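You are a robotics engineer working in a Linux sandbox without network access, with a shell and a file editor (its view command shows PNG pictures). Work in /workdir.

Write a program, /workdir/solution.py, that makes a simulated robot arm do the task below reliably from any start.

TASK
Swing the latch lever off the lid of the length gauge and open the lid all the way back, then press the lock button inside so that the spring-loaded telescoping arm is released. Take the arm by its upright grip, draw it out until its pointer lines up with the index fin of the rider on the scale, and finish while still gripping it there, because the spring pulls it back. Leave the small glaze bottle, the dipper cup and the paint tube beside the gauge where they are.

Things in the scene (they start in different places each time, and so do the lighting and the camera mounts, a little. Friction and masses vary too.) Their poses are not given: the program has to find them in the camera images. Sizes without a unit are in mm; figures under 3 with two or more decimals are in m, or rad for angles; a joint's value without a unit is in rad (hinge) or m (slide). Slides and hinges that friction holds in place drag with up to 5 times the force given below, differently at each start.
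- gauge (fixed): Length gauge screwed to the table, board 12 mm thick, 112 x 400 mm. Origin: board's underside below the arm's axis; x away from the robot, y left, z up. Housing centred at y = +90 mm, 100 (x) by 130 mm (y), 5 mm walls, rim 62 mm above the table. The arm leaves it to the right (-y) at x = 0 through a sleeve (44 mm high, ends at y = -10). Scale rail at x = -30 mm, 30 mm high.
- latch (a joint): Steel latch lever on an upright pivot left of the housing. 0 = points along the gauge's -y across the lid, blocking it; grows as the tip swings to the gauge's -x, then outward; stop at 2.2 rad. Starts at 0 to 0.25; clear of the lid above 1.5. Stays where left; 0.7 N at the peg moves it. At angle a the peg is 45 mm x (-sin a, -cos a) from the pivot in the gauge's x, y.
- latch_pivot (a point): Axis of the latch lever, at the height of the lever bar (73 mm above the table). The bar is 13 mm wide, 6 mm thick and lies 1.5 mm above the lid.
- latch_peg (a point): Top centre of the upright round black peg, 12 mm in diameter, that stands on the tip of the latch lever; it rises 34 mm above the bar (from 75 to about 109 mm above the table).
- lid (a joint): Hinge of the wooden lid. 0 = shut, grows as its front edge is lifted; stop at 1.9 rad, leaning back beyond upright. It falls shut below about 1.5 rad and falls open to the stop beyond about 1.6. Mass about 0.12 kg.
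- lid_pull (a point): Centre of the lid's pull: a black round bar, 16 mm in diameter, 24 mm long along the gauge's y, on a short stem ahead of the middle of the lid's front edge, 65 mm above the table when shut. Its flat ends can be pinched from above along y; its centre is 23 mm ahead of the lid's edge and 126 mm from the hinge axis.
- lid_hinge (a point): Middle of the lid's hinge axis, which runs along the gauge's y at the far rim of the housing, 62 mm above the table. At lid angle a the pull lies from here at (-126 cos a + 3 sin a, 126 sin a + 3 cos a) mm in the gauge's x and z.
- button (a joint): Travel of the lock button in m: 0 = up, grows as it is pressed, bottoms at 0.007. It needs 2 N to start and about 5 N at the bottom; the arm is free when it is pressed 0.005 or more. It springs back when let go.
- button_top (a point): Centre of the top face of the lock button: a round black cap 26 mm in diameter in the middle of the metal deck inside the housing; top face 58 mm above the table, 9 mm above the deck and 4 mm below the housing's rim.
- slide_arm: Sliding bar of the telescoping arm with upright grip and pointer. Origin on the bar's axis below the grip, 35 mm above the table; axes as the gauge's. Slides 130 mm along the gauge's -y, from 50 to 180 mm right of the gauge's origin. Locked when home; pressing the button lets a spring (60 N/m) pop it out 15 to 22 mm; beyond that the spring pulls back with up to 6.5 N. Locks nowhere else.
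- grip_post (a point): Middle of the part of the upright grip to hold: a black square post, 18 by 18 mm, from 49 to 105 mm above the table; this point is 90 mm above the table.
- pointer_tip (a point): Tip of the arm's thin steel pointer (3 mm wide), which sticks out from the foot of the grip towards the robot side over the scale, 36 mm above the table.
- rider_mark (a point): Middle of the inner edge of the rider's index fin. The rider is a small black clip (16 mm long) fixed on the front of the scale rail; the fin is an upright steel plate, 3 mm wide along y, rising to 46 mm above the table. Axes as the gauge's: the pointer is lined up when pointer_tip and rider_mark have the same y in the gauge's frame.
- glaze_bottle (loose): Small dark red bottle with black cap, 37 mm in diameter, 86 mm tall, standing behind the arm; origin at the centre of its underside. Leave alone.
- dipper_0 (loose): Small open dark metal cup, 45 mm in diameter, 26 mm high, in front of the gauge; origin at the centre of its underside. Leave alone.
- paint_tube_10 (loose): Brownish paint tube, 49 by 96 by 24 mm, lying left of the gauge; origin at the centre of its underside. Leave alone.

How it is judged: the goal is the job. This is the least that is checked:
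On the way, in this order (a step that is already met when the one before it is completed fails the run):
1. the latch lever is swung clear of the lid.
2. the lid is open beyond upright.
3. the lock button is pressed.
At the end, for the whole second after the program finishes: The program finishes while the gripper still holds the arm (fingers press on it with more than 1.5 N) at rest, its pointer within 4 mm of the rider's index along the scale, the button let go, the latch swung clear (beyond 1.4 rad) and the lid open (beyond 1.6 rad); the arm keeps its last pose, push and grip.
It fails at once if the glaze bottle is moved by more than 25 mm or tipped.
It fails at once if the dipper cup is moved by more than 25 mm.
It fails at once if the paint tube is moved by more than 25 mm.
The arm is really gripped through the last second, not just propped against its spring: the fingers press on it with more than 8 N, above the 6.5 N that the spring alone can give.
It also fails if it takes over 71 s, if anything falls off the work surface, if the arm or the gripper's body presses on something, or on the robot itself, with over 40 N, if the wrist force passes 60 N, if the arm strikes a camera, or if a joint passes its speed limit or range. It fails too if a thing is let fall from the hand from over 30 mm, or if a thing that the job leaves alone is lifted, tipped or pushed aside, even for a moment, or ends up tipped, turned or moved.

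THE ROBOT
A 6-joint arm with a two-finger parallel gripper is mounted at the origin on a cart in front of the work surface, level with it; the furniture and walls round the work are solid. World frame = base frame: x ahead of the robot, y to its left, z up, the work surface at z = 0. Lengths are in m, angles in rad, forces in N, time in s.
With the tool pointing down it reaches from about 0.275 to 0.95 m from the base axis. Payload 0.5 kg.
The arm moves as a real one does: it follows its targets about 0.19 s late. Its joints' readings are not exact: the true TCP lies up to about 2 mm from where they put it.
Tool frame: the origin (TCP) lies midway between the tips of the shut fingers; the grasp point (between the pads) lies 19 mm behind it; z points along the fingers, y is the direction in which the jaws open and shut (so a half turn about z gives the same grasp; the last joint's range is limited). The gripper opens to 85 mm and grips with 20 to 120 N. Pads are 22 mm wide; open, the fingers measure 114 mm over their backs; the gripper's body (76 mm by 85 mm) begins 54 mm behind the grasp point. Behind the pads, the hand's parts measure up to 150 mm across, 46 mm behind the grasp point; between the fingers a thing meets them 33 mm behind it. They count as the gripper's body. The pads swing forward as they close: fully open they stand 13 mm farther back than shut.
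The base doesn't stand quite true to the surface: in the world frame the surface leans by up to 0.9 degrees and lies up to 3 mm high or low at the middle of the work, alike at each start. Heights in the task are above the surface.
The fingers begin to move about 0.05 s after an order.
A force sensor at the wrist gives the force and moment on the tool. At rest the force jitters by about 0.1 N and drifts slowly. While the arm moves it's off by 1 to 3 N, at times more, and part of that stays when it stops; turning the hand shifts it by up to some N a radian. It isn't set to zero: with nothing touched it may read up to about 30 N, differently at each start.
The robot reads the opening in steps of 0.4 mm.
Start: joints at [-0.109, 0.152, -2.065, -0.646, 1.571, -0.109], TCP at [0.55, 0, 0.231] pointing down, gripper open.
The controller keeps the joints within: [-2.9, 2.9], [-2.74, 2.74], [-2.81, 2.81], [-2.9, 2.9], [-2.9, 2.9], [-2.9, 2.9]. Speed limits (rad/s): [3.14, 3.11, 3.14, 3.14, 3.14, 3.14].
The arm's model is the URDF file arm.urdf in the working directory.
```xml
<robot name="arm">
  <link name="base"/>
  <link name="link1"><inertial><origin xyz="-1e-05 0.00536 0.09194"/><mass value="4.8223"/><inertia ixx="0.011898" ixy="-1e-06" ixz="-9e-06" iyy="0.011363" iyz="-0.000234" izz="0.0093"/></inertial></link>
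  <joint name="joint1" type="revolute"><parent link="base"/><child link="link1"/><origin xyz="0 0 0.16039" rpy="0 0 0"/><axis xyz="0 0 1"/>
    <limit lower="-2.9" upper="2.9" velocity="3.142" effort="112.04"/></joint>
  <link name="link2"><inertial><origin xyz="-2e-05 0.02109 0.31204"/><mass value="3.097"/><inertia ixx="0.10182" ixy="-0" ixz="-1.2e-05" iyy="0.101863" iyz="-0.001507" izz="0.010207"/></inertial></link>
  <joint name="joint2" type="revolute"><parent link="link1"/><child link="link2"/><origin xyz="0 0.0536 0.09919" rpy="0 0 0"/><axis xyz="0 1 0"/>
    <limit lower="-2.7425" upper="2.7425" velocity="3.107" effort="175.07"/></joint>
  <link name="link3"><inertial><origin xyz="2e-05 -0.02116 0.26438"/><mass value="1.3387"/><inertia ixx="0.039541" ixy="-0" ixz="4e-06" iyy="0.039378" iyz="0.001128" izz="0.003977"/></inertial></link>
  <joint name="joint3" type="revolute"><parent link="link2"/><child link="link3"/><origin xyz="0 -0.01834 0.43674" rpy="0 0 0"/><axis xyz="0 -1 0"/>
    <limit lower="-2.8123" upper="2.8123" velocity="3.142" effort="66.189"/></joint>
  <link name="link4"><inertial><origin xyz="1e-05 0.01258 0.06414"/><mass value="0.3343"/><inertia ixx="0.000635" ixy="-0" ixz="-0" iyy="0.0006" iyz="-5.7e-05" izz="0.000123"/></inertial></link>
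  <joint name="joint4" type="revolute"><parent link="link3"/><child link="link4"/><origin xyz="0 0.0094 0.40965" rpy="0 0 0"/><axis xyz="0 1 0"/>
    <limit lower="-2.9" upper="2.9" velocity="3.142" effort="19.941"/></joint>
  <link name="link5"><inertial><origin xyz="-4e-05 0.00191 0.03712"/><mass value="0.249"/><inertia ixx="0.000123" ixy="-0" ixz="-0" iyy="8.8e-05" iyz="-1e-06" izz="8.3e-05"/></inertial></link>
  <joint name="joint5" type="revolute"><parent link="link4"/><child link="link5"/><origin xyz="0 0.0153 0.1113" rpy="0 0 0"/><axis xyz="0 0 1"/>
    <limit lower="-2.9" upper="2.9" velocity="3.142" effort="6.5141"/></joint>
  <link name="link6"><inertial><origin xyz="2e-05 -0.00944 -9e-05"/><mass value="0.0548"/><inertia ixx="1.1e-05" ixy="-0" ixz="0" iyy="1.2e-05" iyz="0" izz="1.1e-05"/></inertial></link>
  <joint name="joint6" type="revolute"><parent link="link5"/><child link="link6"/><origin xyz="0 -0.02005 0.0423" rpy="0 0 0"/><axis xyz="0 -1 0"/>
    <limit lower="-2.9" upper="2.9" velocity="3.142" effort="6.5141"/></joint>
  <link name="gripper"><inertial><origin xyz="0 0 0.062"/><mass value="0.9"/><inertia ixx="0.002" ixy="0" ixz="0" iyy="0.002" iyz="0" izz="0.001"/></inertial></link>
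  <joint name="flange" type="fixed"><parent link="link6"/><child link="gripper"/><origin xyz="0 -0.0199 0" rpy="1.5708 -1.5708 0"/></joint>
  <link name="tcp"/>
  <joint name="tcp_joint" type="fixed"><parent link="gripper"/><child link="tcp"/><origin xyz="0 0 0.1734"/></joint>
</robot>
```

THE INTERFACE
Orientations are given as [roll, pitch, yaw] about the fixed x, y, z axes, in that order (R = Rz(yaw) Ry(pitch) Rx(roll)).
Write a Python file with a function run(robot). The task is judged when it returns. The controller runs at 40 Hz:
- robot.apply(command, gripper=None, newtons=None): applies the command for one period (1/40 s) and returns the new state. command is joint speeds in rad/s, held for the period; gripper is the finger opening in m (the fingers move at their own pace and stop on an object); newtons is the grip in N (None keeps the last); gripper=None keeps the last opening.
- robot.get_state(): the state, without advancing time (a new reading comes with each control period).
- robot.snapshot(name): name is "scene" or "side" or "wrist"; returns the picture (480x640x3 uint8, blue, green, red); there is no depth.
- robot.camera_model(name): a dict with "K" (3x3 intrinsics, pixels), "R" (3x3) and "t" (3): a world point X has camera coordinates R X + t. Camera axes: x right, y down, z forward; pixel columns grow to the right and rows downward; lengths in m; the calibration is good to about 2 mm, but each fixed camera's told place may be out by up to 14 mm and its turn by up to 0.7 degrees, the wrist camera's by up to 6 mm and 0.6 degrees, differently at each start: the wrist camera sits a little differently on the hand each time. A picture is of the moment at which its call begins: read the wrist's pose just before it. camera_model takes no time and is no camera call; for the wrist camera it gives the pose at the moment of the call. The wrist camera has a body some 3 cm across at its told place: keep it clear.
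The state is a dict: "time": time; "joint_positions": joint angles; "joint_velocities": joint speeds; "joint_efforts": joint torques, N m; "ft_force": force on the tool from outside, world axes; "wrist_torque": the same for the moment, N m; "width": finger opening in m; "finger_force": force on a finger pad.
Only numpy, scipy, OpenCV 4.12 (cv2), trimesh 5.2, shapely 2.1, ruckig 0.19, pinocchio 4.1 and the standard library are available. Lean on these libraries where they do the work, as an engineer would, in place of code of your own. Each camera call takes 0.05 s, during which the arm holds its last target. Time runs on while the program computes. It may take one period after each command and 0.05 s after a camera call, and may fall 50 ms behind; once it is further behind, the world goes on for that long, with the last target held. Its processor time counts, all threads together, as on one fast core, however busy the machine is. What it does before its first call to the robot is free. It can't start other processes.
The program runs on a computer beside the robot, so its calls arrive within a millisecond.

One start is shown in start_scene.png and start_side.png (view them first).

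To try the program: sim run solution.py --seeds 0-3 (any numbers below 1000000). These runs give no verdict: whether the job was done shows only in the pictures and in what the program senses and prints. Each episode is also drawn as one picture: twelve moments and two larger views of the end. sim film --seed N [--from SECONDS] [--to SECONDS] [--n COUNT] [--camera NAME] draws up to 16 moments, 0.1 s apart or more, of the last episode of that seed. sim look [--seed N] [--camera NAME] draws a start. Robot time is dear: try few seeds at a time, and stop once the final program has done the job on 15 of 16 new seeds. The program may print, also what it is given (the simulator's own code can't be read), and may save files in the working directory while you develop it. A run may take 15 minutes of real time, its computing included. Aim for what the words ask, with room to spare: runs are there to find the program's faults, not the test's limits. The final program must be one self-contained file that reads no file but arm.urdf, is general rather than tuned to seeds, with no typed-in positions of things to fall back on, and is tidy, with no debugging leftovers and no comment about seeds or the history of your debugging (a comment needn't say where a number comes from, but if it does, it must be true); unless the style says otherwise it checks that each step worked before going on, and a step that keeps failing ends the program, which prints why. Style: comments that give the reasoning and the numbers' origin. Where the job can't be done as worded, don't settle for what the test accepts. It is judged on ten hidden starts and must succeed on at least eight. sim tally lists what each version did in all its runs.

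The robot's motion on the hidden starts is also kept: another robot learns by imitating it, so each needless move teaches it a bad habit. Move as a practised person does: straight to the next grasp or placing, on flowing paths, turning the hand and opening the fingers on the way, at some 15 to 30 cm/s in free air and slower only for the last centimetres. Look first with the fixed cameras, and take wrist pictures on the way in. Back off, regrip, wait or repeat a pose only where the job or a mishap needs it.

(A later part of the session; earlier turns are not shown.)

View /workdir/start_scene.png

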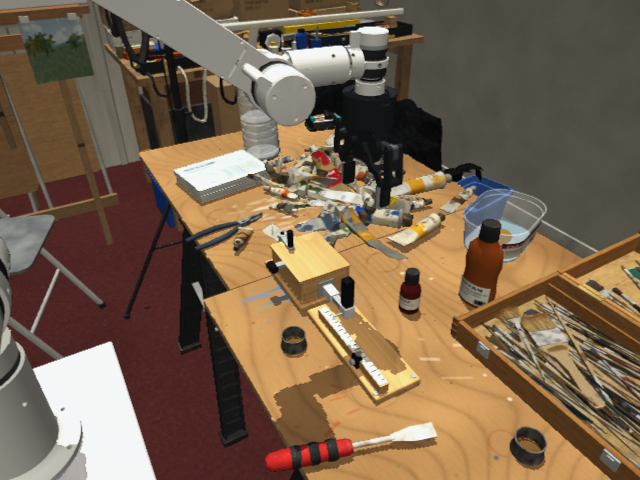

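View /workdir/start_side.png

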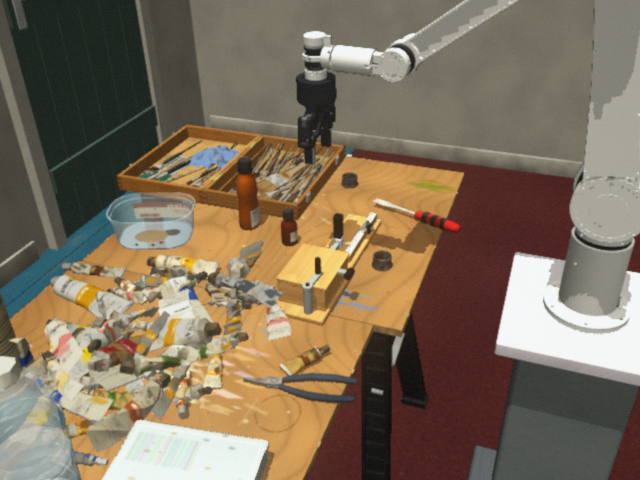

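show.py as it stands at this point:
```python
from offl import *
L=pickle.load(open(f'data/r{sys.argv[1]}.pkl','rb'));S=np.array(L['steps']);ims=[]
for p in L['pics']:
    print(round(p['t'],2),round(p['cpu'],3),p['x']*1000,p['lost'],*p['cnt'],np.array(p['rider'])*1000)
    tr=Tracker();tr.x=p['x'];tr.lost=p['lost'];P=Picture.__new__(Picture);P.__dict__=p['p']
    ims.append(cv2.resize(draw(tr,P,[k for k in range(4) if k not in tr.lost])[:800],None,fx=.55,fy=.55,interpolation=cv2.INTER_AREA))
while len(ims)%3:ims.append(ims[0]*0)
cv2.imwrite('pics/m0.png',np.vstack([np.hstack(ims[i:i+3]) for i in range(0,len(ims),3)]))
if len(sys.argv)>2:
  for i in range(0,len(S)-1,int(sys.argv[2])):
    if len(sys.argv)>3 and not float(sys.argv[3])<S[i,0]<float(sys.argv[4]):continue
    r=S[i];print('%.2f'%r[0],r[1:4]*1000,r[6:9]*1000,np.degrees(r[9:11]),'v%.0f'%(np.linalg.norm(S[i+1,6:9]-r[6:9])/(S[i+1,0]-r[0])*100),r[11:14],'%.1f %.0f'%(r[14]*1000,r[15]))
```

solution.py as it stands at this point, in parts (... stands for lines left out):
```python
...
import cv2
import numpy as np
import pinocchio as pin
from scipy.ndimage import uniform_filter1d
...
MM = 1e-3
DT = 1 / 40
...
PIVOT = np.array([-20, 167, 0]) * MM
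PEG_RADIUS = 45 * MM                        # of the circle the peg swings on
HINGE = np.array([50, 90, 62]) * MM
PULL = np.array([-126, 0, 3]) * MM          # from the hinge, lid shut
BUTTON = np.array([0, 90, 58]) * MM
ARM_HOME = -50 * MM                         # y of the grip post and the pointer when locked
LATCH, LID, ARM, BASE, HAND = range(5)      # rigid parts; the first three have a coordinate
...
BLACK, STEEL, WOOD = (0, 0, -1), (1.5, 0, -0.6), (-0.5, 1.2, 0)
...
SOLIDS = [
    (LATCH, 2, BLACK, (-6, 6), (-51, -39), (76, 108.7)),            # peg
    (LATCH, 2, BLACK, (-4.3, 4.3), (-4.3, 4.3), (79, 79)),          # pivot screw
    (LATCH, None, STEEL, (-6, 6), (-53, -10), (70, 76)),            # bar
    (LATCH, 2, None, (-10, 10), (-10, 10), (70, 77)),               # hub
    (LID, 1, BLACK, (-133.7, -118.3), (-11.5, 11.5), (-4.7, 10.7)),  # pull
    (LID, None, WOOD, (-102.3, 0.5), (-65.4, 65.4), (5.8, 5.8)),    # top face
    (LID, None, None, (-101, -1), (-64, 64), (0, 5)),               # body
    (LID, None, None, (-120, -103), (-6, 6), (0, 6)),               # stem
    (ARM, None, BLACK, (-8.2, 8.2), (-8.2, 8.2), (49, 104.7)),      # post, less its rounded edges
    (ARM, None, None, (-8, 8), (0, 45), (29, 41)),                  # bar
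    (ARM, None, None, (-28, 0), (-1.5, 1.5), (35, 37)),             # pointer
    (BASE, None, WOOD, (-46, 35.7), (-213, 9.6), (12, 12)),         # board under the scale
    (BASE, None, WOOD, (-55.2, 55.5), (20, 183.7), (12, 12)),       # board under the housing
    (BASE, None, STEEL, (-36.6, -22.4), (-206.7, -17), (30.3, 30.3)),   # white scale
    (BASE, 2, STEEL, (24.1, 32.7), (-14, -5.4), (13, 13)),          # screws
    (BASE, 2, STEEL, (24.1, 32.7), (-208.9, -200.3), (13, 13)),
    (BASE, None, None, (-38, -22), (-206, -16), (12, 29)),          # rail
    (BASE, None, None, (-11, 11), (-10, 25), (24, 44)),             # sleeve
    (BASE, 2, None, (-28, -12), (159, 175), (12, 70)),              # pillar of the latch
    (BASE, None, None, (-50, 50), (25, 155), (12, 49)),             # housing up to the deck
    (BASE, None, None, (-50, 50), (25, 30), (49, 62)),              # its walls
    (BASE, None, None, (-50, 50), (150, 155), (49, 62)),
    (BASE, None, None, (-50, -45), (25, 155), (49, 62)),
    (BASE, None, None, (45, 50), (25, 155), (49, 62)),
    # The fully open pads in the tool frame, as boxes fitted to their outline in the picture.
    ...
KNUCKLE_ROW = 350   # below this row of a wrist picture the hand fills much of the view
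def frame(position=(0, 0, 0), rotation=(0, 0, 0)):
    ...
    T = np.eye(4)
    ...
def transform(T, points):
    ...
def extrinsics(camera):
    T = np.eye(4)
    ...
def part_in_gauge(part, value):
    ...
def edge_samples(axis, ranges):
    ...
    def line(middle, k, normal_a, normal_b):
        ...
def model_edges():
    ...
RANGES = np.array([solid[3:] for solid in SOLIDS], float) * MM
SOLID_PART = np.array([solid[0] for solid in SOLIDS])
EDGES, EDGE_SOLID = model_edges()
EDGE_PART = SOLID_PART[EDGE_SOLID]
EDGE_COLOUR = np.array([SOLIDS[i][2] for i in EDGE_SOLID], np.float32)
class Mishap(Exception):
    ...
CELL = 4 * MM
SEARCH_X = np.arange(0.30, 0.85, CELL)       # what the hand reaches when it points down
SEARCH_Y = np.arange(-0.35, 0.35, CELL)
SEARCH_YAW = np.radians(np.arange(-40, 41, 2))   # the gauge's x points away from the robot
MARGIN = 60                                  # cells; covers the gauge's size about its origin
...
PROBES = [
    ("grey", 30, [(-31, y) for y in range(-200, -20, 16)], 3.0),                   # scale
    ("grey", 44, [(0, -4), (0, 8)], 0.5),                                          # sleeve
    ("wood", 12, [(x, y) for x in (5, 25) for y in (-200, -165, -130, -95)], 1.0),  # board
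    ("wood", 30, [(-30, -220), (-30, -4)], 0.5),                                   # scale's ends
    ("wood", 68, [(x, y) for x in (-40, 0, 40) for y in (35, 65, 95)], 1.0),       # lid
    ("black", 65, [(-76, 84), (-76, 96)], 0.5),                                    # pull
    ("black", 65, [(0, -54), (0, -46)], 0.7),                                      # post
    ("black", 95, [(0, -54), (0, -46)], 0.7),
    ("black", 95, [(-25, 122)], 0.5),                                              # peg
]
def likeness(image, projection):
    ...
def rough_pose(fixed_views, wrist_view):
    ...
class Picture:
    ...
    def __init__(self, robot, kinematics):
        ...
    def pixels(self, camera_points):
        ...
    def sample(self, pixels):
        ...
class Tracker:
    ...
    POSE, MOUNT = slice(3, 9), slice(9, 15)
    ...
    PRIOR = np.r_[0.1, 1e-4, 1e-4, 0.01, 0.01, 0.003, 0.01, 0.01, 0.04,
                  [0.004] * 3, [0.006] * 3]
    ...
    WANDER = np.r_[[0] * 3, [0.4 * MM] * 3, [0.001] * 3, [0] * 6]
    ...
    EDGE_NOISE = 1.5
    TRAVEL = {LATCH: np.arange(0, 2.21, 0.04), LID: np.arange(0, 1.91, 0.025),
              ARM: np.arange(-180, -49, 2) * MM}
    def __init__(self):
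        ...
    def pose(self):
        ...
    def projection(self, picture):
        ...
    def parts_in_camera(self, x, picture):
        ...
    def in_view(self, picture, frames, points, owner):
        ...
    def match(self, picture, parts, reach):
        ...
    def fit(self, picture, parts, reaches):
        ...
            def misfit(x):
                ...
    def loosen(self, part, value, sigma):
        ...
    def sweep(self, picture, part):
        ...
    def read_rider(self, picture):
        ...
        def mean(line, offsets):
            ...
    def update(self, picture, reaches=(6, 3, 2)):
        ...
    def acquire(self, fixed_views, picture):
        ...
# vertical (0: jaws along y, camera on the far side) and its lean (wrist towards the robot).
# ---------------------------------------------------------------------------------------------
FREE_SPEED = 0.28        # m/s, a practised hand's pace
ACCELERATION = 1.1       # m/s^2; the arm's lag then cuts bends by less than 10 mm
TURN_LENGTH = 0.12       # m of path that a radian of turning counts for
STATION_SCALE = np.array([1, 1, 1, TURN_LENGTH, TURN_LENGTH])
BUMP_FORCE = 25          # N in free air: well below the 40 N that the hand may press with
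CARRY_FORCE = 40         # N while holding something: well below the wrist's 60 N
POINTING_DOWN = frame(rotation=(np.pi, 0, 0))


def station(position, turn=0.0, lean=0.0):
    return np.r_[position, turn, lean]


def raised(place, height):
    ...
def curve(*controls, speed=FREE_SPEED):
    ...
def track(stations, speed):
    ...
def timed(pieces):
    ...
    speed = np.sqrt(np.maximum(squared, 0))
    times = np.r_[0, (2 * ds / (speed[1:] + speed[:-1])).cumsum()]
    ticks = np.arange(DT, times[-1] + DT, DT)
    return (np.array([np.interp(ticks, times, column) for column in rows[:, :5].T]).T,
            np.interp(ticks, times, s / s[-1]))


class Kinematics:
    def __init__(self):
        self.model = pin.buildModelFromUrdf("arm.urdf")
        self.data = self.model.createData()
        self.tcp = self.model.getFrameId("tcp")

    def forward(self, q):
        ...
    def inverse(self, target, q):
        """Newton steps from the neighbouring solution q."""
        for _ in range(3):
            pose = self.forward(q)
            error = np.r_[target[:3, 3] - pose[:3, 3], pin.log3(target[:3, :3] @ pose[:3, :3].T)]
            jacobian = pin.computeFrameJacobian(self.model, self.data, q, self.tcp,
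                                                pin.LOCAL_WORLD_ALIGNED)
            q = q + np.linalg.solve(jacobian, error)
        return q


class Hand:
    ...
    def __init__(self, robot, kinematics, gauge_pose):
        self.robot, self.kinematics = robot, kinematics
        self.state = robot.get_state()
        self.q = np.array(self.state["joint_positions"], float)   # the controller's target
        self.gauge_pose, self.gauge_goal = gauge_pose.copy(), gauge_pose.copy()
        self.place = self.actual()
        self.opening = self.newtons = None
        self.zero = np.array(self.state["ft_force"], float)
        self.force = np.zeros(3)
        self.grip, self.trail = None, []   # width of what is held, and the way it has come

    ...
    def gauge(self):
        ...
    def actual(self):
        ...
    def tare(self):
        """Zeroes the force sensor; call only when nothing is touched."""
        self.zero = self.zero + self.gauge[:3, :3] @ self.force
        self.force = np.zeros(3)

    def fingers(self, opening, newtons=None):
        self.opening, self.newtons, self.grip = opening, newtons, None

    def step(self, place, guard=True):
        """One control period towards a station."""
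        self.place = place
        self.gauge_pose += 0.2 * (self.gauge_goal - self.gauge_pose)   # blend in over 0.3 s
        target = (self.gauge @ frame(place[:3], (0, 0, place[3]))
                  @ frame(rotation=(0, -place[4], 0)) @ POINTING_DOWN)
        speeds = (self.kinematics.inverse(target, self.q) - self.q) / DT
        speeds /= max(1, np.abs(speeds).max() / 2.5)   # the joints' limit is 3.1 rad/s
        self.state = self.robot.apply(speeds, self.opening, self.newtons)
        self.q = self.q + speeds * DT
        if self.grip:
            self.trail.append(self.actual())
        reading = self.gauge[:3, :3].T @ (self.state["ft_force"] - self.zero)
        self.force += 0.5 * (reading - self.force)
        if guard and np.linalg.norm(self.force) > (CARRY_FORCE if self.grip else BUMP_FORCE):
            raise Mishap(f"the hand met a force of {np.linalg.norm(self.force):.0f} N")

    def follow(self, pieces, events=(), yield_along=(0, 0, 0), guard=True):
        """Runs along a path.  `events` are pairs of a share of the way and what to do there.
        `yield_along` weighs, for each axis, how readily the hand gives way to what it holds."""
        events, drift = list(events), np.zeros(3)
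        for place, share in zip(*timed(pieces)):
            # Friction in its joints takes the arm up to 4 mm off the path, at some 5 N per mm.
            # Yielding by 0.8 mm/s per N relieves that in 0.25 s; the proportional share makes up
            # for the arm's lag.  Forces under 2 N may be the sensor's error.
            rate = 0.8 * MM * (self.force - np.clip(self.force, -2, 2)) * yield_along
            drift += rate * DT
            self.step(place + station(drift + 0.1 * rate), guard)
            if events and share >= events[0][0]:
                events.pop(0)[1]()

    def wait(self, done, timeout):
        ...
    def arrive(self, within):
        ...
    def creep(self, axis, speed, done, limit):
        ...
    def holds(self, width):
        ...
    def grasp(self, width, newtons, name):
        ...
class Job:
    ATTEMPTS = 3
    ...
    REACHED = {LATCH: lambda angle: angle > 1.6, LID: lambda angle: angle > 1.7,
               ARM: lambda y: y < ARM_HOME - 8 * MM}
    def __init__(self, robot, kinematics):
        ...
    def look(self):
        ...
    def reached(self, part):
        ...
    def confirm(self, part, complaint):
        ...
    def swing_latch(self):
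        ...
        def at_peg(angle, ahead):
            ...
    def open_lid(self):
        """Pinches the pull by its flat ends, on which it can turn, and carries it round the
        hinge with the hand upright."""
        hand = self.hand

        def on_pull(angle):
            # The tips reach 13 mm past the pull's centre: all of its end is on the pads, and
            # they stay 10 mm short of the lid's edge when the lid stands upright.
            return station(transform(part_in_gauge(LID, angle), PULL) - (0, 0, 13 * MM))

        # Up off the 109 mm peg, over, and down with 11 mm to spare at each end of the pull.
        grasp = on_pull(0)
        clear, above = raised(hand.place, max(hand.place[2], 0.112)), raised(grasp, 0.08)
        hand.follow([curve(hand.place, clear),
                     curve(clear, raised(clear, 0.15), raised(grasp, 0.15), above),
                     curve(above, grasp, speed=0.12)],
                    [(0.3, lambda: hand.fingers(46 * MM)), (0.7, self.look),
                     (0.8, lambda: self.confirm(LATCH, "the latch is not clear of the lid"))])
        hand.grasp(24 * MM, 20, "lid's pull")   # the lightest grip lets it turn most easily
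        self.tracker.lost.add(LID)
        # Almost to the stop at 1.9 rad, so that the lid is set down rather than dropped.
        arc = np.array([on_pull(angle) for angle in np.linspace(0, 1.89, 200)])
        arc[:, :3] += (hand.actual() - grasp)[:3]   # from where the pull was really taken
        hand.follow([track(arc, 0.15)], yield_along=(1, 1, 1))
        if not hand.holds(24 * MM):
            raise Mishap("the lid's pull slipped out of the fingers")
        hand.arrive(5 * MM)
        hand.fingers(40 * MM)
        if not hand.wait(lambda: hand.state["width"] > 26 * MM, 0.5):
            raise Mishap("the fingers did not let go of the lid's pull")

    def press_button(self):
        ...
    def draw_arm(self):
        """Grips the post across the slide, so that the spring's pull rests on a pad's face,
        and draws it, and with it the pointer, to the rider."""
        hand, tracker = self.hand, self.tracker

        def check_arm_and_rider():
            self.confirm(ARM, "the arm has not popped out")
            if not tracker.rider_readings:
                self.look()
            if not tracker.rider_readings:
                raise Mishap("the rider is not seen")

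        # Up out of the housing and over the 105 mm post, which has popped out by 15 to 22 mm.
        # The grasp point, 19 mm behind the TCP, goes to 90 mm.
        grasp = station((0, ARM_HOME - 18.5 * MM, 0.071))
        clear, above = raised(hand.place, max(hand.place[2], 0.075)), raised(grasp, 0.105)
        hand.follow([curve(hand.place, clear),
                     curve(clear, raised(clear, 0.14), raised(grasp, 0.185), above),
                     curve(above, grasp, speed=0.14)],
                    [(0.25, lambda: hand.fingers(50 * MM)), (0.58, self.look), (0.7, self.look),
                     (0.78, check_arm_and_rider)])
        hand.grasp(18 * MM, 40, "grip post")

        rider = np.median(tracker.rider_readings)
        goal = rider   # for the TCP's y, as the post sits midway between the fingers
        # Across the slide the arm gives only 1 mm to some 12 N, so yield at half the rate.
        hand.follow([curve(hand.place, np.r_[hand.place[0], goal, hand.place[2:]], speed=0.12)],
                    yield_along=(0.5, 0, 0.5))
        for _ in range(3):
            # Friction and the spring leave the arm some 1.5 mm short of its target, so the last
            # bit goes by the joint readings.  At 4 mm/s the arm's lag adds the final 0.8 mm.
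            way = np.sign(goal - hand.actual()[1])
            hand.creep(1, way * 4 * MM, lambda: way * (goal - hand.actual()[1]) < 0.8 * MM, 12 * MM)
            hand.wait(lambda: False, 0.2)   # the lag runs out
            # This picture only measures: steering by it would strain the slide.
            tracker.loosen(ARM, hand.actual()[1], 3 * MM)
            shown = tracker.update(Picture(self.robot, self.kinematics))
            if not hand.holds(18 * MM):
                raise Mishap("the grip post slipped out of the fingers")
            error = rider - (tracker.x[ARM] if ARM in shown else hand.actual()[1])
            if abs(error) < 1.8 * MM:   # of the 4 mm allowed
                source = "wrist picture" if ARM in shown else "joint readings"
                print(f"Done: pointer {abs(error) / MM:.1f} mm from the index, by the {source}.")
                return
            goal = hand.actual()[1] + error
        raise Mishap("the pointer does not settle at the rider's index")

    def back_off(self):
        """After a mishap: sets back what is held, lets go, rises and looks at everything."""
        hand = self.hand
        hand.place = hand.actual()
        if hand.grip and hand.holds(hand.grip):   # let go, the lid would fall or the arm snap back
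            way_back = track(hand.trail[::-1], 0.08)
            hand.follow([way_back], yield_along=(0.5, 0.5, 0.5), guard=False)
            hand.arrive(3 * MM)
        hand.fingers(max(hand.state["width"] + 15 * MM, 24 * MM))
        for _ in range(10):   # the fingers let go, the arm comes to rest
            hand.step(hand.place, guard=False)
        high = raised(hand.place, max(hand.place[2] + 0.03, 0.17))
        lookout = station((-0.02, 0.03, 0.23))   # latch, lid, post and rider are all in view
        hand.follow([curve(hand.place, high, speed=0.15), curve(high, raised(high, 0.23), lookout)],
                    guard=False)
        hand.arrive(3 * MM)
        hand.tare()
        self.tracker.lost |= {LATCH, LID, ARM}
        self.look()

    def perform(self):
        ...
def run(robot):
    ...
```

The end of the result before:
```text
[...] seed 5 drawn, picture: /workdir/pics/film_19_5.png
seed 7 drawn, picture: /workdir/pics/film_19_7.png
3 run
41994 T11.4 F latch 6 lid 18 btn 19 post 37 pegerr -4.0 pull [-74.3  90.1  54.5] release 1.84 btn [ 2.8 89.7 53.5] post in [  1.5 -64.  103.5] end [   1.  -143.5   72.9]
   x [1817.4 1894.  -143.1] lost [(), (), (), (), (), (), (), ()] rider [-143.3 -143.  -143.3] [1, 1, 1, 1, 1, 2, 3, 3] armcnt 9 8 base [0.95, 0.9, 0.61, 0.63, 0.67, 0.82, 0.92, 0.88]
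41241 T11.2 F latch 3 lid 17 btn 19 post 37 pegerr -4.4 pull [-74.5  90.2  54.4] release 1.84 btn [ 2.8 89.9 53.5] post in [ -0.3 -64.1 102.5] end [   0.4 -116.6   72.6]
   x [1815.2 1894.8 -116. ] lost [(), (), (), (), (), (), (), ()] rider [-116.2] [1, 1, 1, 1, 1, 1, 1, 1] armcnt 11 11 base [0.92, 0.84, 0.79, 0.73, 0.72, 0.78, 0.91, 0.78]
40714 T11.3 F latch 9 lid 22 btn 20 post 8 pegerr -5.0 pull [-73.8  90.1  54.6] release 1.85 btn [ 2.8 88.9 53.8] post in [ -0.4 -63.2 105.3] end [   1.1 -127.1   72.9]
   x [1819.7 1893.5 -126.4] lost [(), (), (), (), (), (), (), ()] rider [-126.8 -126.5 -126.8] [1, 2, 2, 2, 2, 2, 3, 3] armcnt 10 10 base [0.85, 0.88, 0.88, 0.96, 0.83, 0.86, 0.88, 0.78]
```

```bash
cd /workdir; python3 show.py 41241 1 10.0 10.9 | tail -36; python3 - <<'E'
import pickle,numpy as np
np.set_printoptions(precision=1,suppress=True,linewidth=150)
for k in(41241,40714):
  S=np.array(pickle.load(open(f'data/r{k}.pkl','rb'))['steps'])
  S=S[(S[:,0]>9.3)][::3]
  for a,b in zip(S,S[1:]):print('%.2f'%a[0],(b[16:]-a[16:])/(b[0]-a[0])*1000,a[11:14])
  print()
E
```

View /workdir/pics/m0.png

```text
10.01 [  0.  -68.5  71. ] [ -0.6 -67.   72.4] [ 0.1 -0.1] v1 [-0.2  0.1  0.5] 40.6 0
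10.03 [  0.  -68.5  71. ] [ -0.3 -67.2  72.4] [ 0.1 -0.1] v1 [-0.3  0.   0.5] 36.8 0
10.06 [  0.  -68.5  71. ] [ -0.1 -67.3  72.4] [ 0.1 -0. ] v1 [-0.3  0.1  0.6] 32.9 0
10.08 [  0.  -68.5  71. ] [  0.1 -67.4  72.4] [0.1 0. ] v1 [-0.3 -0.   0.5] 29.4 0
10.11 [  0.  -68.5  71. ] [  0.3 -67.5  72.5] [0.1 0.1] v1 [-0.4 -0.   0.6] 25.5 0
10.13 [  0.  -68.5  71. ] [  0.5 -67.6  72.5] [0.1 0.1] v0 [-0.4  0.   0.5] 21.7 0
10.16 [  0.  -68.5  71. ] [  0.6 -67.6  72.5] [0.  0.1] v0 [-0.7  2.7  0.9] 17.8 1
10.18 [  0.  -68.5  71. ] [  0.6 -67.7  72.6] [0.  0.2] v0 [-3.7  1.2  4.7] 17.4 46
10.21 [ -0.1 -69.1  71.1] [  0.6 -67.7  72.6] [0.  0.2] v0 [-4.8  0.6  6.1] 17.4 46
10.23 [ -0.2 -69.9  71.2] [  0.6 -67.7  72.6] [0.  0.2] v0 [-5.1  0.3  6.6] 17.4 46
10.26 [ -0.2 -71.6  71.3] [  0.6 -67.8  72.6] [0.  0.2] v0 [-5.3  0.2  6.7] 17.4 46
10.28 [ -0.2 -74.   71.3] [  0.6 -67.9  72.6] [0.  0.2] v1 [-5.4  0.3  7. ] 17.4 46
10.31 [ -0.3 -76.9  71.4] [  0.6 -68.1  72.6] [0.1 0.2] v2 [-5.7  0.4  7.6] 17.4 46
10.33 [ -0.3 -79.9  71.5] [  0.7 -68.5  72.6] [0.1 0.2] v3 [-6.4  0.4  8.7] 17.4 46
10.36 [ -0.4 -82.9  71.6] [  0.7 -69.2  72.6] [0.1 0.2] v4 [-7.6  0.5 10.9] 17.4 46
10.38 [ -0.5 -85.9  71.8] [  0.7 -70.1  72.5] [0.1 0.2] v5 [-9.6  0.5 14.5] 17.4 47
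10.41 [ -0.7 -88.9  72. ] [  0.7 -71.4  72.5] [0.1 0.2] v6 [-12.3   0.7  19.4] 17.4 48
10.43 [ -0.9 -91.9  72.4] [  0.8 -72.9  72.4] [0.1 0.2] v7 [-15.2   1.   25.3] 17.4 49
10.46 [ -1.1 -94.9  72.9] [  0.8 -74.7  72.4] [0.1 0.3] v8 [-17.9   1.3  30.6] 17.4 50
10.48 [ -1.4 -97.9  73.4] [  0.8 -76.8  72.4] [0.1 0.3] v9 [-18.6   1.2  32.2] 17.4 49
10.51 [  -1.6 -100.9   73.7] [  0.7 -79.1  72.4] [0.1 0.3] v10 [-16.9   1.2  30. ] 17.4 49
10.53 [  -1.7 -103.9   73.9] [  0.7 -81.5  72.5] [0.1 0.2] v10 [-13.7   1.1  25.7] 17.4 48
10.56 [  -1.7 -106.9   74. ] [  0.6 -84.2  72.5] [0.1 0.2] v11 [-10.3   1.5  20.7] 17.4 47
10.58 [  -1.6 -109.9   74. ] [  0.6 -86.9  72.6] [0.1 0.2] v11 [-6.9  1.9 15.7] 17.4 46
10.61 [  -1.5 -112.5   73.9] [  0.5 -89.7  72.6] [0.1 0.2] v11 [-3.8  1.8 11.4] 17.4 46
10.63 [  -1.4 -114.4   73.9] [  0.5 -92.6  72.6] [0.1 0.2] v12 [-1.9  1.9  8. ] 17.4 45
10.66 [  -1.3 -115.5   73.8] [  0.5 -95.5  72.6] [0.1 0.1] v11 [0.  2.4 5.3] 17.4 45
10.68 [  -1.3 -116.1   73.7] [  0.5 -98.3  72.6] [0.1 0.1] v11 [1.1 2.5 3.2] 17.4 45
10.71 [  -1.3 -116.2   73.6] [   0.4 -101.    72.6] [0.1 0.1] v10 [2.3 2.6 1. ] 17.4 44
10.73 [  -1.3 -116.4   73.6] [   0.4 -103.6   72.7] [0.1 0.1] v9 [ 4.3  2.5 -1.6] 17.4 44
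10.76 [  -1.3 -116.5   73.6] [   0.4 -105.9   72.7] [0.  0.1] v8 [ 6.   2.3 -3.8] 17.4 44
10.78 [  -1.3 -116.6   73.6] [   0.4 -107.9   72.7] [0.  0.1] v7 [ 7.   2.2 -4.9] 17.4 43
10.81 [  -1.3 -116.7   73.6] [   0.4 -109.5   72.7] [0.  0.1] v5 [ 7.1  2.3 -5.1] 17.4 44
10.83 [  -1.3 -116.8   73.6] [   0.4 -110.9   72.7] [-0.   0.1] v4 [ 7.3  2.5 -4.6] 17.4 44
10.86 [  -1.3 -116.9   73.6] [   0.4 -112.    72.6] [-0.   0.1] v4 [ 7.3  2.5 -4.3] 17.4 44
10.88 [  -1.3 -117.    73.6] [   0.4 -112.8   72.6] [-0.   0.1] v3 [ 7.4  2.6 -4.4] 17.4 44
9.31 [-329.5   -8.7   -5.9  196.5   46.9 -329.6] [ 1.1  0.1 -1. ]
9.38 [-292.9   72.9  -22.9   33.9   26.6 -293.4] [ 0.6  0.5 -0.3]
9.46 [-236.9  253.3  -45.4 -133.8   12.6 -218.1] [0.2 0.  0. ]
9.53 [-145.6  369.1  -64.  -309.6    9.1 -127.2] [0.9 0.3 0.1]
9.61 [ -70.   384.1  -62.4 -359.5    5.7  -68.2] [ 0.3  0.8 -0.1]
9.68 [ -30.1  371.9  -50.4 -383.3    2.7  -34.1] [ 0.2  0.8 -0.4]
9.76 [ -12.5  328.9  -37.4 -329.8    1.1  -17. ] [ 0.7  0.3 -1. ]
9.83 [ -10.5  221.6  -22.8 -223.1   -0.   -11.8] [ 0.6  0.4 -1.2]
9.91 [ -13.1  101.7   -6.1 -130.4    0.    -6.6] [-0.  -0.1  0.1]
9.98 [-12.1  30.5   0.2 -70.6  -0.1  -3.9] [-0.1 -0.2  0.2]
10.06 [ -9.5   6.8   0.1 -35.6   0.   -2.4] [-0.3  0.1  0.6]
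10.13 [ -5.2   1.1  -2.7 -17.6   5.7  -2.8] [-0.4  0.   0.5]
10.21 [-5.1  0.  -3.6 -7.6  0.1 -5.5] [-4.8  0.6  6.1]
10.28 [-33.9  -0.9  -9.6 -12.6   1.1 -41.8] [-5.4  0.3  7. ]
10.36 [-100.6   -2.7  -27.3  -33.7    4.9 -110.2] [-7.6  0.5 10.9]
10.43 [-162.2  -17.8  -41.8  -26.2    2.4 -166.3] [-15.2   1.   25.3]
10.51 [-206.2  -28.8  -42.2    1.4   -0.5 -202.3] [-16.9   1.2  30. ]
10.58 [-226.   -24.8  -39.6    0.3    0.3 -220.1] [-6.9  1.9 15.7]
10.66 [-215.8  -20.5  -33.6    0.1    0.2 -206. ] [0.  2.4 5.3]
10.73 [-157.2  -12.1  -21.2   -0.3    0.1 -145.1] [ 4.3  2.5 -1.6]
10.81 [-88.4  -5.7 -10.7  -0.3   0.2 -86. ] [ 7.1  2.3 -5.1]
10.88 [-46.3  -3.   -5.4  -0.1   0.1 -47.8] [ 7.4  2.6 -4.4]
10.96 [-25.3  -1.5  -3.2  -1.3   0.1 -27.7] [ 8.   3.  -5.1]
11.03 [-15.7  -0.5  -2.8  -3.2   0.1 -17.6] [ 8.2  3.1 -5.1]
11.11 [ -9.4  -0.6  -1.2  -0.7  -0.1 -10.5] [ 8.1  3.  -5.4]

9.32 [-278.   146.2  139.   143.8  -49.1 -279. ] [ 1.2 -0.5 -1.3]
9.39 [-234.1  298.8  102.2  -12.4  -42.5 -213. ] [ 0.4 -0.5 -0.4]
9.47 [-148.6  384.4   22.8 -222.5  -23.3 -132.8] [ 1.1 -1.1 -0.1]
9.54 [ -74.5  384.5    0.4 -312.9  -12.7  -73.3] [ 0.8 -0.9 -1.7]
9.62 [ -33.   363.2    0.3 -354.8   -6.7  -37.2] [ 1.9 -0.9 -1.1]
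9.69 [ -13.6  332.9   -1.5 -334.6   -3.7  -18.1] [ 1.4 -1.  -1.1]
9.77 [  -9.1  247.7  -20.2 -247.8   -8.5  -11.8] [ 0.9 -0.4 -1.5]
9.84 [ -11.   128.9  -24.5 -148.8   -6.7   -6.5] [ 1.  -0.2 -1.6]
9.92 [-10.1  44.6 -12.4 -83.6  -4.6  -3.7] [-0.4 -0.1 -0.3]
9.99 [ -8.1  10.3  -4.3 -44.5  -3.2  -2.3] [-0.6 -0.1 -0.1]
10.07 [ -6.    2.9  -3.  -25.9  -7.3  -1. ] [-0.3 -0.1  0.1]
10.14 [-5.7  0.3 -3.2 -9.6  1.4 -4.1] [-1.7  0.7  3.3]
10.22 [-19.9   4.5   0.6 -10.5   0.3 -23.3] [-1.9  0.3  3.9]
10.29 [-72.2   7.4   3.5 -18.1   4.4 -80.8] [-2.8  0.4  7.1]
10.37 [-132.9   17.5   22.5   -6.8    6.3 -138.1] [3.1 0.6 4.7]
10.44 [-175.    26.1   38.2    2.2    0.2 -175.2] [6.8 2.  2.6]
10.52 [-194.6   28.5   54.1   28.7    0.1 -193.4] [5.3 1.6 3.9]
10.59 [-202.4   30.7   63.2   40.     0.5 -201.7] [4.  2.1 6.2]
10.67 [-200.2   32.9   67.3   41.2    0.4 -197.5] [3.9 2.  6.6]
10.74 [-164.7   29.    59.    35.5    0.2 -157.8] [3.8 2.5 6.3]
10.82 [-103.9   18.9   42.8   33.3   -0.2 -100. ] [3.1 2.2 5.4]
10.89 [-56.8  10.3  23.3  17.9   0.3 -57. ] [3.4 2.7 5.4]
10.97 [-30.2   5.6  14.7  14.4  -0.3 -32.4] [3.7 3.2 4.8]
11.04 [-17.7   3.2   7.2   5.2   0.3 -19.5] [3.4 3.2 5.2]
11.12 [-11.7   2.3   6.8   7.7  -0.5 -12.8] [3.1 3.2 4.9]
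11.19 [-7.4  1.3  3.   2.3  0.2 -7.4] [2.6 3.5 5.4]
```

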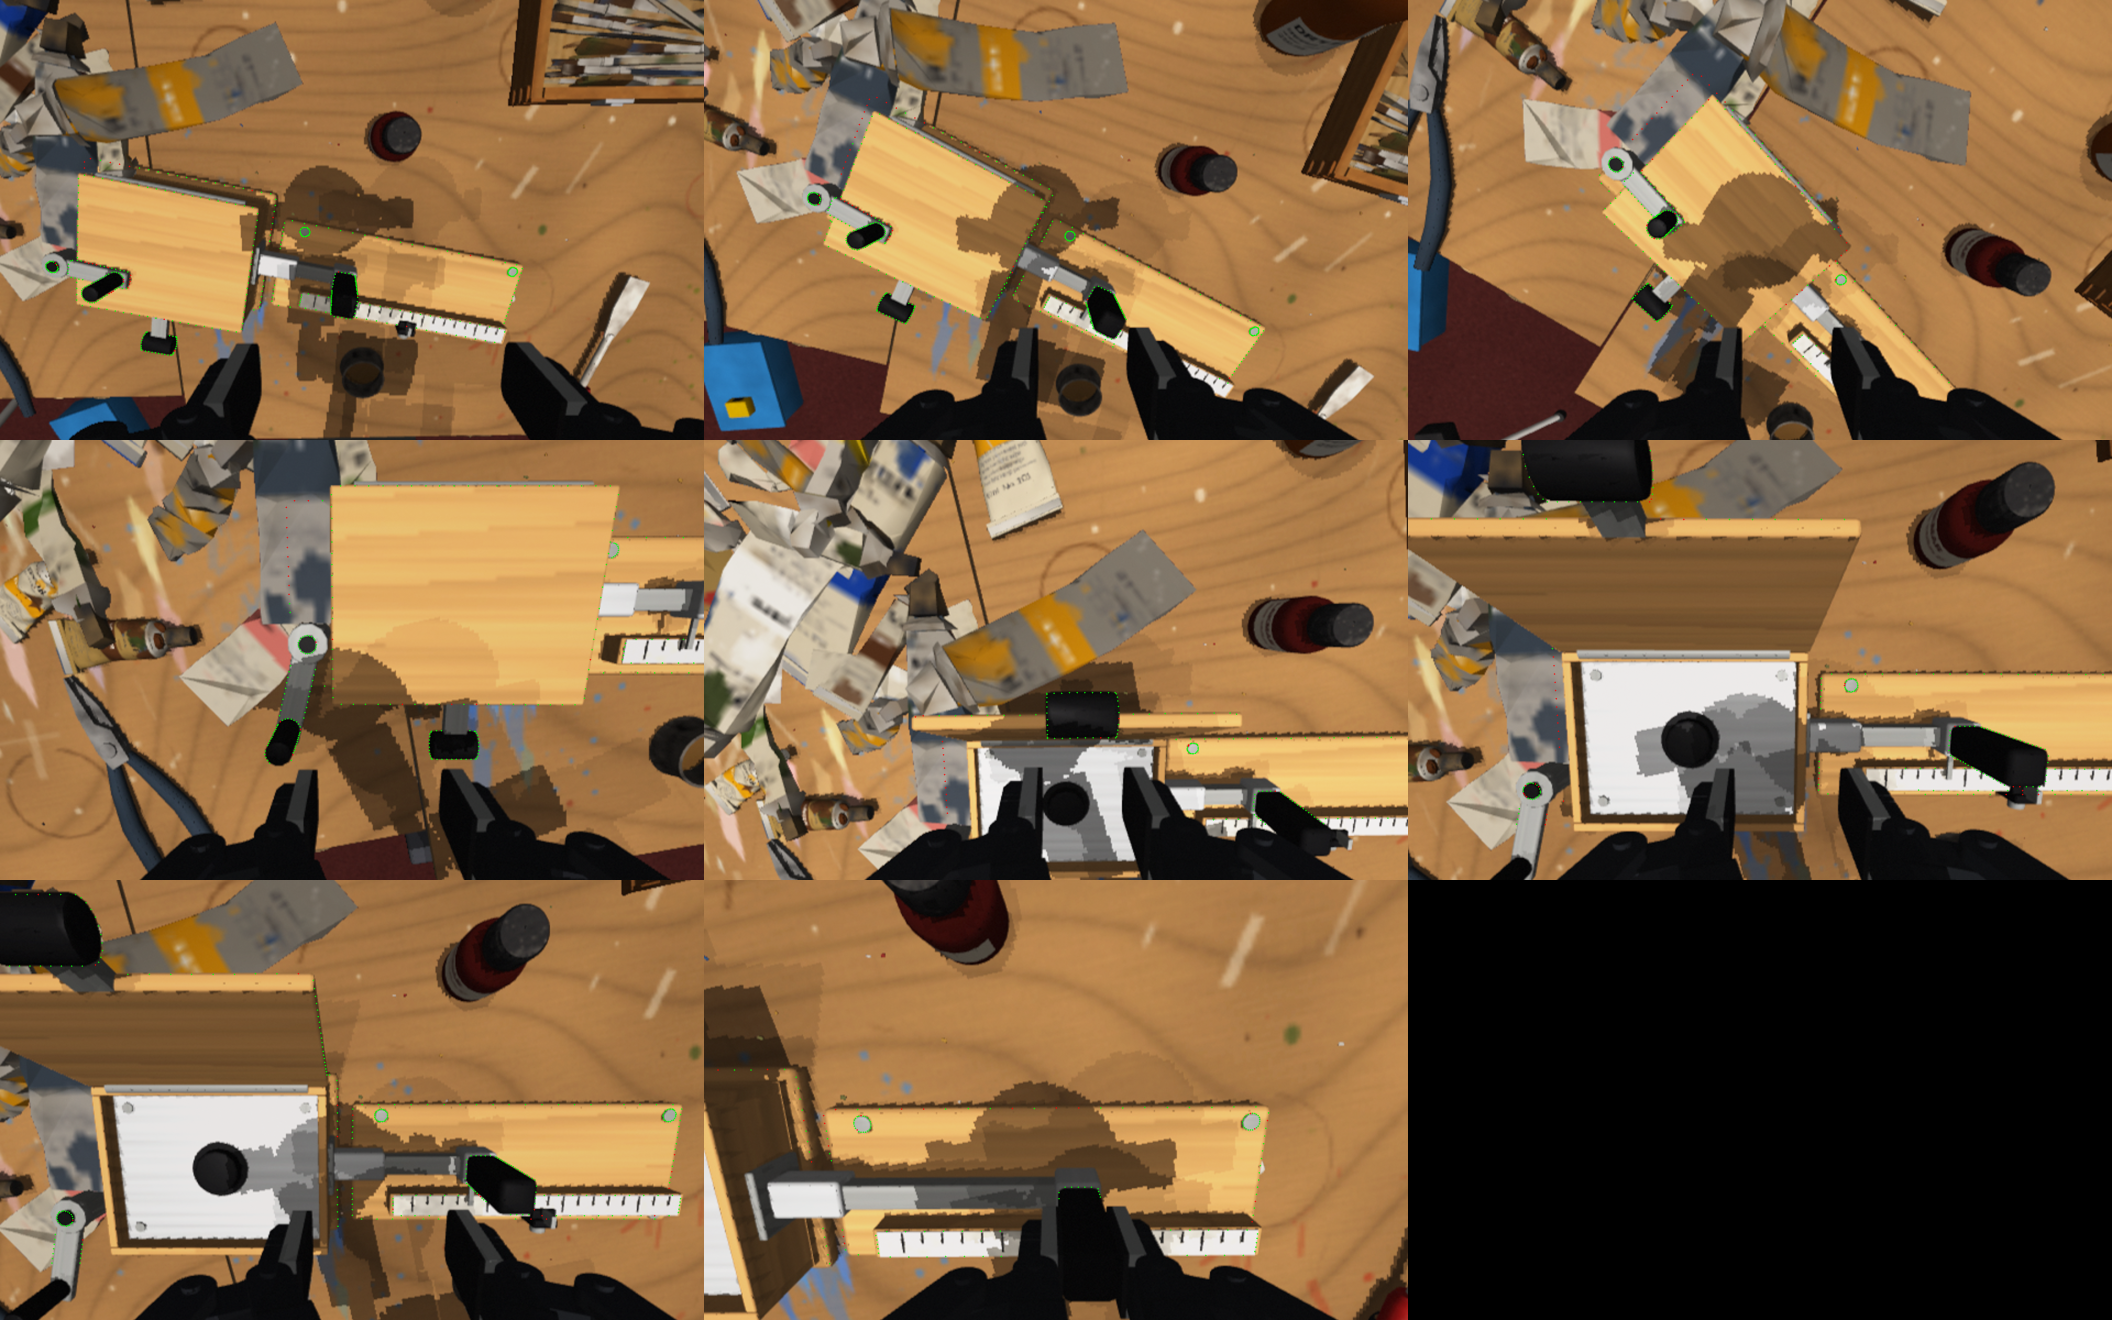

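```bash
cd /workdir; python3 - <<'E'
s=open('solution.py').read()
def R(a,b,n=1):
    global s
    assert s.count(a)>=1,a
    s=s.replace(a,b)
def between(a,b,new):
    global s
    i=s.index(a);j=s.index(b,i);s=s[:i]+new+s[j:]
R("POINTING_DOWN = frame","""# Friction holds a reversing joint until its target has gone this much further (rad; a little
# less than measured in free air).
STICTION = np.array([5, 6, 5, 3.5, 0, 0]) * 1e-3
POINTING_DOWN = frame""")
R("class Kinematics:",'''def sliding(before, motion):
    """Which way (-1 to 1) each joint slides after a motion; 1 mrad of it turns a joint round."""
    return before + (np.sign(motion) - before) * np.minimum(np.abs(motion) / 1e-3, 1)


class Kinematics:''')
R("""   # the controller's target
""","""   # the controller's target
        self.sliding, self.push = np.zeros(6), np.zeros(6)        # see carry()
""")
between("    def step(self, place","        speeds /= max",'''    def joints(self, place):
        pose = (self.gauge @ frame(place[:3], (0, 0, place[3]))
                @ frame(rotation=(0, -place[4], 0)) @ POINTING_DOWN)
        return self.kinematics.inverse(pose, self.q)

    def step(self, place, guard=True):
        """One control period towards a station."""
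        self.place = place
        self.gauge_pose += 0.2 * (self.gauge_goal - self.gauge_pose)   # blend in over 0.3 s
        if not self.grip:
            self.push *= 0.9
        speeds = (self.joints(place) + self.push - self.q) / DT
''')
R("        reading = self.gauge","        self.sliding = sliding(self.sliding, speeds * DT)\n        reading = self.gauge")
between("    def follow(self","    def wait(",'''    def follow(self, pieces, events=(), guard=True):
        """Runs along a path.  `events` are pairs of a share of the way and what to do there."""
        events = list(events)
        for place, share in zip(*timed(pieces)):
            self.step(place, guard)
            if events and share >= events[0][0]:
                events.pop(0)[1]()

    def carry(self, piece, softness, guard=True):
        """Runs along a path that the thing in the hand is bound to.  A joint that sticks as it
        reverses would strain the thing, so it is pushed on at once, and the hand gives way to
        the force that is left, as readily as `softness` says for each axis."""
        q, way, drift = self.joints(self.place), self.sliding, np.zeros(3)
        for place in timed([piece])[0]:
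            q, q_before = self.joints(place), q
            way, way_before = sliding(way, q - q_before), way
            self.push += STICTION * (way - way_before) / 2
            # The arm gives 1 mm to 5 to 13 N.  Yielding by 0.5 mm/s per N relieves that in a few
            # tenths of a second, which its lag allows; the 0.1 s of lead makes up for part of
            # the lag.  Forces under 2 N may be the sensor's error.
            rate = 0.5 * MM * (self.force - np.clip(self.force, -2, 2)) * softness
            drift += rate * DT
            self.step(place + station(drift + 0.1 * rate), guard)

''')
R("hand.follow([track(arc, 0.15)], yield_along=(1, 1, 1))","hand.carry(track(arc, 0.15), (1, 1, 1))")
between("        # Across the slide the arm","        for _ in range(3)","        hand.carry(curve(hand.place, np.r_[hand.place[0], goal, hand.place[2:]], speed=0.15),\n                   (1, 0, 1))\n")
between("            way_back =","            hand.arrive(3","            hand.carry(track(hand.trail[::-1], 0.08), (1, 1, 1), guard=False)\n")
R("(0.58, self.look), (0.7, self.look),\n                     (0.78,","(0.6, self.look), (0.75, self.look),\n                     (0.82,")
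R("CARRY_FORCE = 40         # N while holding something: well below","CARRY_FORCE = 45         # N while holding something: well below")
open('solution.py','w').write(s)
E
cat solution.py wrap.py > dev.py; sim run dev.py --seeds 7,0 | tee out.txt; python3 summ.py $(awk '/key/{print $2}' out.txt); python3 show.py 41241 3 4.3 6.9 | tail -34;  python3 show.py 41241 2 10 12 | tail -24
```

```text
seed 7: ran (12.52 s, 0.05 s of it while the program computed)
  peaks (forces smoothed over 0.04 s; joint_speed as a share of its limit): {'wrist_N': 21.69, 'joint_speed': 0.42}
  printed:
    Done: pointer 0.8 mm from the index, by the wrist picture.
    key 41241
seed 0: ran (12.52 s, 0.05 s of it while the program computed)
  peaks (forces smoothed over 0.04 s; joint_speed as a share of its limit): {'wrist_N': 19.72, 'joint_speed': 0.42}
  printed:
    Done: pointer 1.4 mm from the index, by the wrist picture.
    key 40714
seed 0 drawn, picture: /workdir/pics/film_21_0.png
seed 7 drawn, picture: /workdir/pics/film_21_7.png
2 run
41241 T11.1 F latch 4 lid 17 btn 19 post 23 pegerr -4.4 pull [-74.5  90.2  54.4] release 1.86 btn [ 3.  89.9 53.6] post in [ -0.2 -64.6 102.2] end [   0.4 -117.5   72.7]
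   x [1815.3 1894.8 -117. ] lost [(), (), (), (), (), (), (), ()] rider [-116.2 -116.2] [1, 1, 1, 1, 1, 1, 2, 2] armcnt 11 11 base [0.92, 0.83, 0.78, 0.76, 0.62, 0.84, 0.88, 0.89]
40714 T11.1 F latch 9 lid 18 btn 19 post 9 pegerr -5.0 pull [-73.8  90.1  54.6] release 1.87 btn [ 3.  88.8 53.8] post in [ -0.2 -63.5 105.2] end [   1.1 -128.6   72.9]
   x [1819.6 1893.7 -128.1] lost [(), (), (), (), (), (), (), ()] rider [-126.8 -126.5 -126.8] [1, 2, 2, 2, 2, 2, 3, 3] armcnt 10 10 base [0.85, 0.87, 0.89, 0.92, 0.78, 0.89, 0.82, 0.81]
4.35 [-76.  90.  52.] [-73.9  93.9  59.7] [0.2 0.3] v5 [-0.1  0.  -0.1] 46.1 0
4.42 [-76.  90.  52.] [-74.4  92.9  56.6] [0.2 0.3] v3 [ 0.2 -0.3 -0. ] 46.1 0
4.50 [-76.  90.  52.] [-74.6  92.1  55.3] [0.1 0.3] v1 [ 0.1  0.2 -0.2] 36.4 0
4.58 [-76.  90.  52.] [-74.5  91.   54.6] [0.1 0.3] v3 [-2.7 -4.6  4.6] 25.2 5
4.65 [-74.7  89.9  56.5] [-74.5  90.1  54.4] [-0.   0.4] v0 [-6.6 -6.  12.9] 23.6 27
4.72 [-74.6  89.8  64.2] [-74.5  90.   54.5] [-0.   0.3] v1 [-7.1 -3.8 12.8] 23.6 27
4.80 [-72.8  90.   75. ] [-74.6  89.8  56.5] [-0.1  0.1] v6 [1.7 2.6 0.7] 23.6 25
4.88 [-70.3  90.1  85.8] [-74.2  89.8  62.3] [-0.1 -0.2] v11 [ 1.2  3.9 -3.3] 23.6 25
4.95 [-66.8  90.1  96.5] [-73.1  89.8  71.3] [-0.1 -0.2] v13 [-0.9  3.6 -2.9] 23.6 25
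5.03 [-62.4  90.2 106.8] [-71.1  89.8  81.4] [-0.1 -0.2] v14 [-1.8  3.8 -2.2] 23.6 25
5.10 [-57.1  90.3 116.7] [-68.1  89.8  91.7] [-0.1 -0.1] v15 [-2.6  3.6 -2. ] 23.6 25
5.17 [-50.9  90.3 126.1] [-64.2  89.9 102. ] [-0.1 -0.1] v15 [-1.9  1.8 -2.5] 23.6 25
5.25 [-43.9  90.2 134.9] [-59.3  89.9 112. ] [-0.1 -0.1] v15 [-1.9  1.9 -1.8] 23.6 25
5.33 [-36.2  90.2 143. ] [-53.5  89.9 121.6] [-0.1 -0.1] v15 [-2.3  1.4 -2.4] 23.6 25
5.40 [-27.7  90.2 150.4] [-46.8  89.9 130.8] [-0.1 -0.1] v15 [-1.1  1.5 -3.1] 23.6 25
5.47 [-18.7  90.3 157. ] [-39.5  89.8 139.2] [-0.1 -0. ] v15 [-0.8  2.5 -3.2] 23.6 25
5.55 [ -9.   90.3 162.8] [-31.6  89.8 146.7] [-0.1 -0.1] v14 [-3.7  2.   0. ] 23.6 25
5.62 [  0.6  90.3 168. ] [-23.4  89.9 153.1] [-0.1 -0.2] v15 [-9.2 -0.2  6.4] 23.6 26
5.70 [ 11.3  90.3 171.7] [-14.2  89.6 159.7] [-0.1 -0.1] v14 [  3.3   2.6 -10.6] 23.6 23
5.78 [ 22.3  90.5 174. ] [ -4.9  89.6 165.1] [-0.1 -0.1] v15 [  1.8   4.8 -10.2] 23.6 24
5.85 [ 33.2  90.5 176.1] [  5.4  89.7 169.7] [-0.1 -0.1] v15 [-1.5  2.2 -4.6] 23.6 25
5.92 [ 44.4  90.4 177.3] [ 16.2  89.7 173.5] [-0.1 -0. ] v15 [-2.3  0.9 -2.9] 23.6 25
6.00 [ 55.6  90.4 177.4] [ 27.2  89.7 176.3] [-0.2 -0. ] v15 [-2.6  0.4 -1.9] 23.6 25
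6.08 [ 66.8  90.4 176.5] [ 38.3  89.6 178. ] [-0.2  0. ] v15 [-2.6  0.5 -1.7] 23.6 25
6.15 [ 77.8  90.4 174.6] [ 49.5  89.6 178.7] [-0.2  0. ] v15 [-2.8  0.5 -1.3] 23.6 25
6.22 [ 88.   90.4 171.9] [ 60.7  89.6 178.5] [-0.2  0. ] v15 [-3.1  0.6 -0.5] 23.6 25
6.30 [ 92.5  90.4 170.4] [ 71.7  89.5 177.3] [-0.2  0. ] v14 [-3.3  0.1  0.2] 23.6 25
6.38 [ 93.   90.4 170.2] [ 81.3  89.5 175.5] [-0.2  0.1] v11 [-2.3  0.1  0.1] 23.6 25
6.45 [ 93.   90.4 170.2] [ 87.9  89.4 173.7] [-0.2  0. ] v6 [-1.8  0.9 -0.1] 23.6 25
6.53 [ 93.   90.4 170.2] [ 91.3  89.4 172.7] [-0.2  0. ] v4 [-2.3  1.3 -0.6] 23.6 25
6.60 [ 92.5  90.4 170.2] [ 93.7  88.9 172.9] [-0.2  0.2] v2 [-0.2 -0.2  0.4] 32.9 0
6.67 [ 87.7  90.4 170.7] [ 94.8  89.1 173.4] [-0.2  0.2] v0 [0.4 0.1 0.7] 39.9 0
6.75 [ 76.8  90.3 171.4] [ 95.4  89.  173.8] [-0.2  0.5] v1 [ 0.  -0.2  0.5] 39.9 0
6.83 [ 59.9  90.3 171.5] [ 93.1  88.  172.6] [-0.3  1.1] v10 [ 1.  -0.7  0.4] 39.9 0
9.05 0.01 [1815.2 1894.3  -66.8  525.    64.4   -1.8   10.7    4.7 -202.8   -2.3   -0.3   -2.6   -7.4    2.8   -7.1] set() [ 31  39  58 100   0] [24 29 50 84  0] [-116.2]
9.28 0.006 [1815.2 1894.6  -66.8  524.8   64.3   -1.6   10.1    4.2 -202.6   -2.3   -0.3   -2.6   -7.2    2.6   -7.3] set() [ 39  41  48 164   0] [ 30  14  45 145   0] [-116.2 -116.2]
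11.12 0.007 [1815.3 1894.8 -117.   524.5   64.    -1.8    9.9    4.7 -203.4   -2.3   -0.2   -2.6   -6.6    2.6   -7.9] set() [  0   0  11 146   0] [  0   0  11 130   0] [-116.2 -116.2]
10.03 [  0.  -68.5  71. ] [ -0.1 -67.5  72.3] [ 0.1 -0. ] v1 [-0.   0.2  0.5] 32.9 0
10.07 [  0.  -68.5  71. ] [  0.3 -67.6  72.4] [0.1 0.1] v1 [-0.1  0.1  0.5] 25.5 0
10.12 [  0.  -68.5  71. ] [  0.6 -67.7  72.5] [0.  0.1] v0 [-0.5  1.5  0.9] 17.8 1
10.18 [ -0.1 -69.1  71.2] [  0.6 -67.8  72.6] [0.  0.2] v0 [-4.2  0.4  5.8] 17.4 45
10.22 [ -0.2 -71.6  71.3] [  0.6 -67.9  72.6] [0.  0.2] v1 [-5.   0.4  6.4] 17.4 45
10.28 [ -0.3 -77.1  71.5] [  0.7 -68.5  72.5] [0.  0.2] v2 [-6.1  0.6  8.2] 17.4 46
10.32 [ -0.5 -84.5  71.8] [  0.7 -69.8  72.5] [0.  0.2] v4 [-8.9  0.9 13.1] 17.4 47
10.38 [ -0.9 -92.   72.5] [  0.7 -72.4  72.5] [0.  0.2] v8 [-12.6   1.2  18.8] 17.4 47
10.43 [ -1.2 -99.5  72.9] [  0.6 -76.5  72.5] [0.1 0.2] v10 [-8.1  1.5 13.5] 17.4 46
10.47 [  -0.9 -107.    72.7] [  0.5 -82.   72.6] [0.  0.1] v12 [-1.   1.8  2.9] 17.4 44
10.53 [  -0.8 -112.7   72.4] [  0.5 -88.3  72.7] [0.  0.1] v14 [ 4.1  1.7 -4.1] 17.4 43
10.57 [  -0.6 -115.5   72. ] [  0.4 -95.1  72.7] [-0.   0.1] v13 [ 7.6  2.2 -9.6] 17.4 43
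10.62 [  -0.3 -116.2   71.6] [   0.4 -101.5   72.7] [-0.1  0.1] v11 [  8.    2.1 -11. ] 17.4 43
10.68 [  -0.3 -116.5   71.6] [   0.4 -106.8   72.7] [-0.1  0.1] v8 [ 5.7  2.6 -8.2] 17.4 43
10.72 [  -0.3 -116.7   71.6] [   0.5 -110.6   72.6] [-0.1  0.1] v6 [ 2.9  2.7 -5.1] 17.4 44
10.78 [  -0.3 -116.9   71.6] [   0.5 -113.1   72.6] [-0.1  0.1] v4 [ 2.6  2.5 -4.5] 17.4 44
10.82 [  -0.3 -117.1   71.6] [   0.4 -114.7   72.7] [-0.1  0.1] v2 [ 4.7  2.9 -8. ] 17.4 43
10.88 [  -0.3 -117.3   71.6] [   0.4 -115.8   72.7] [-0.1  0.1] v2 [  6.2   3.  -10.5] 17.4 43
10.93 [  -0.3 -117.3   71.6] [   0.4 -116.5   72.7] [-0.1  0.1] v1 [  6.    3.2 -10.1] 17.4 43
10.97 [  -0.3 -117.3   71.6] [   0.4 -117.    72.7] [-0.1  0.1] v1 [ 5.9  3.3 -9.9] 17.4 43
11.03 [  -0.3 -117.3   71.6] [   0.4 -117.3   72.7] [-0.1  0.1] v0 [ 6.   3.5 -9.9] 17.4 43
```

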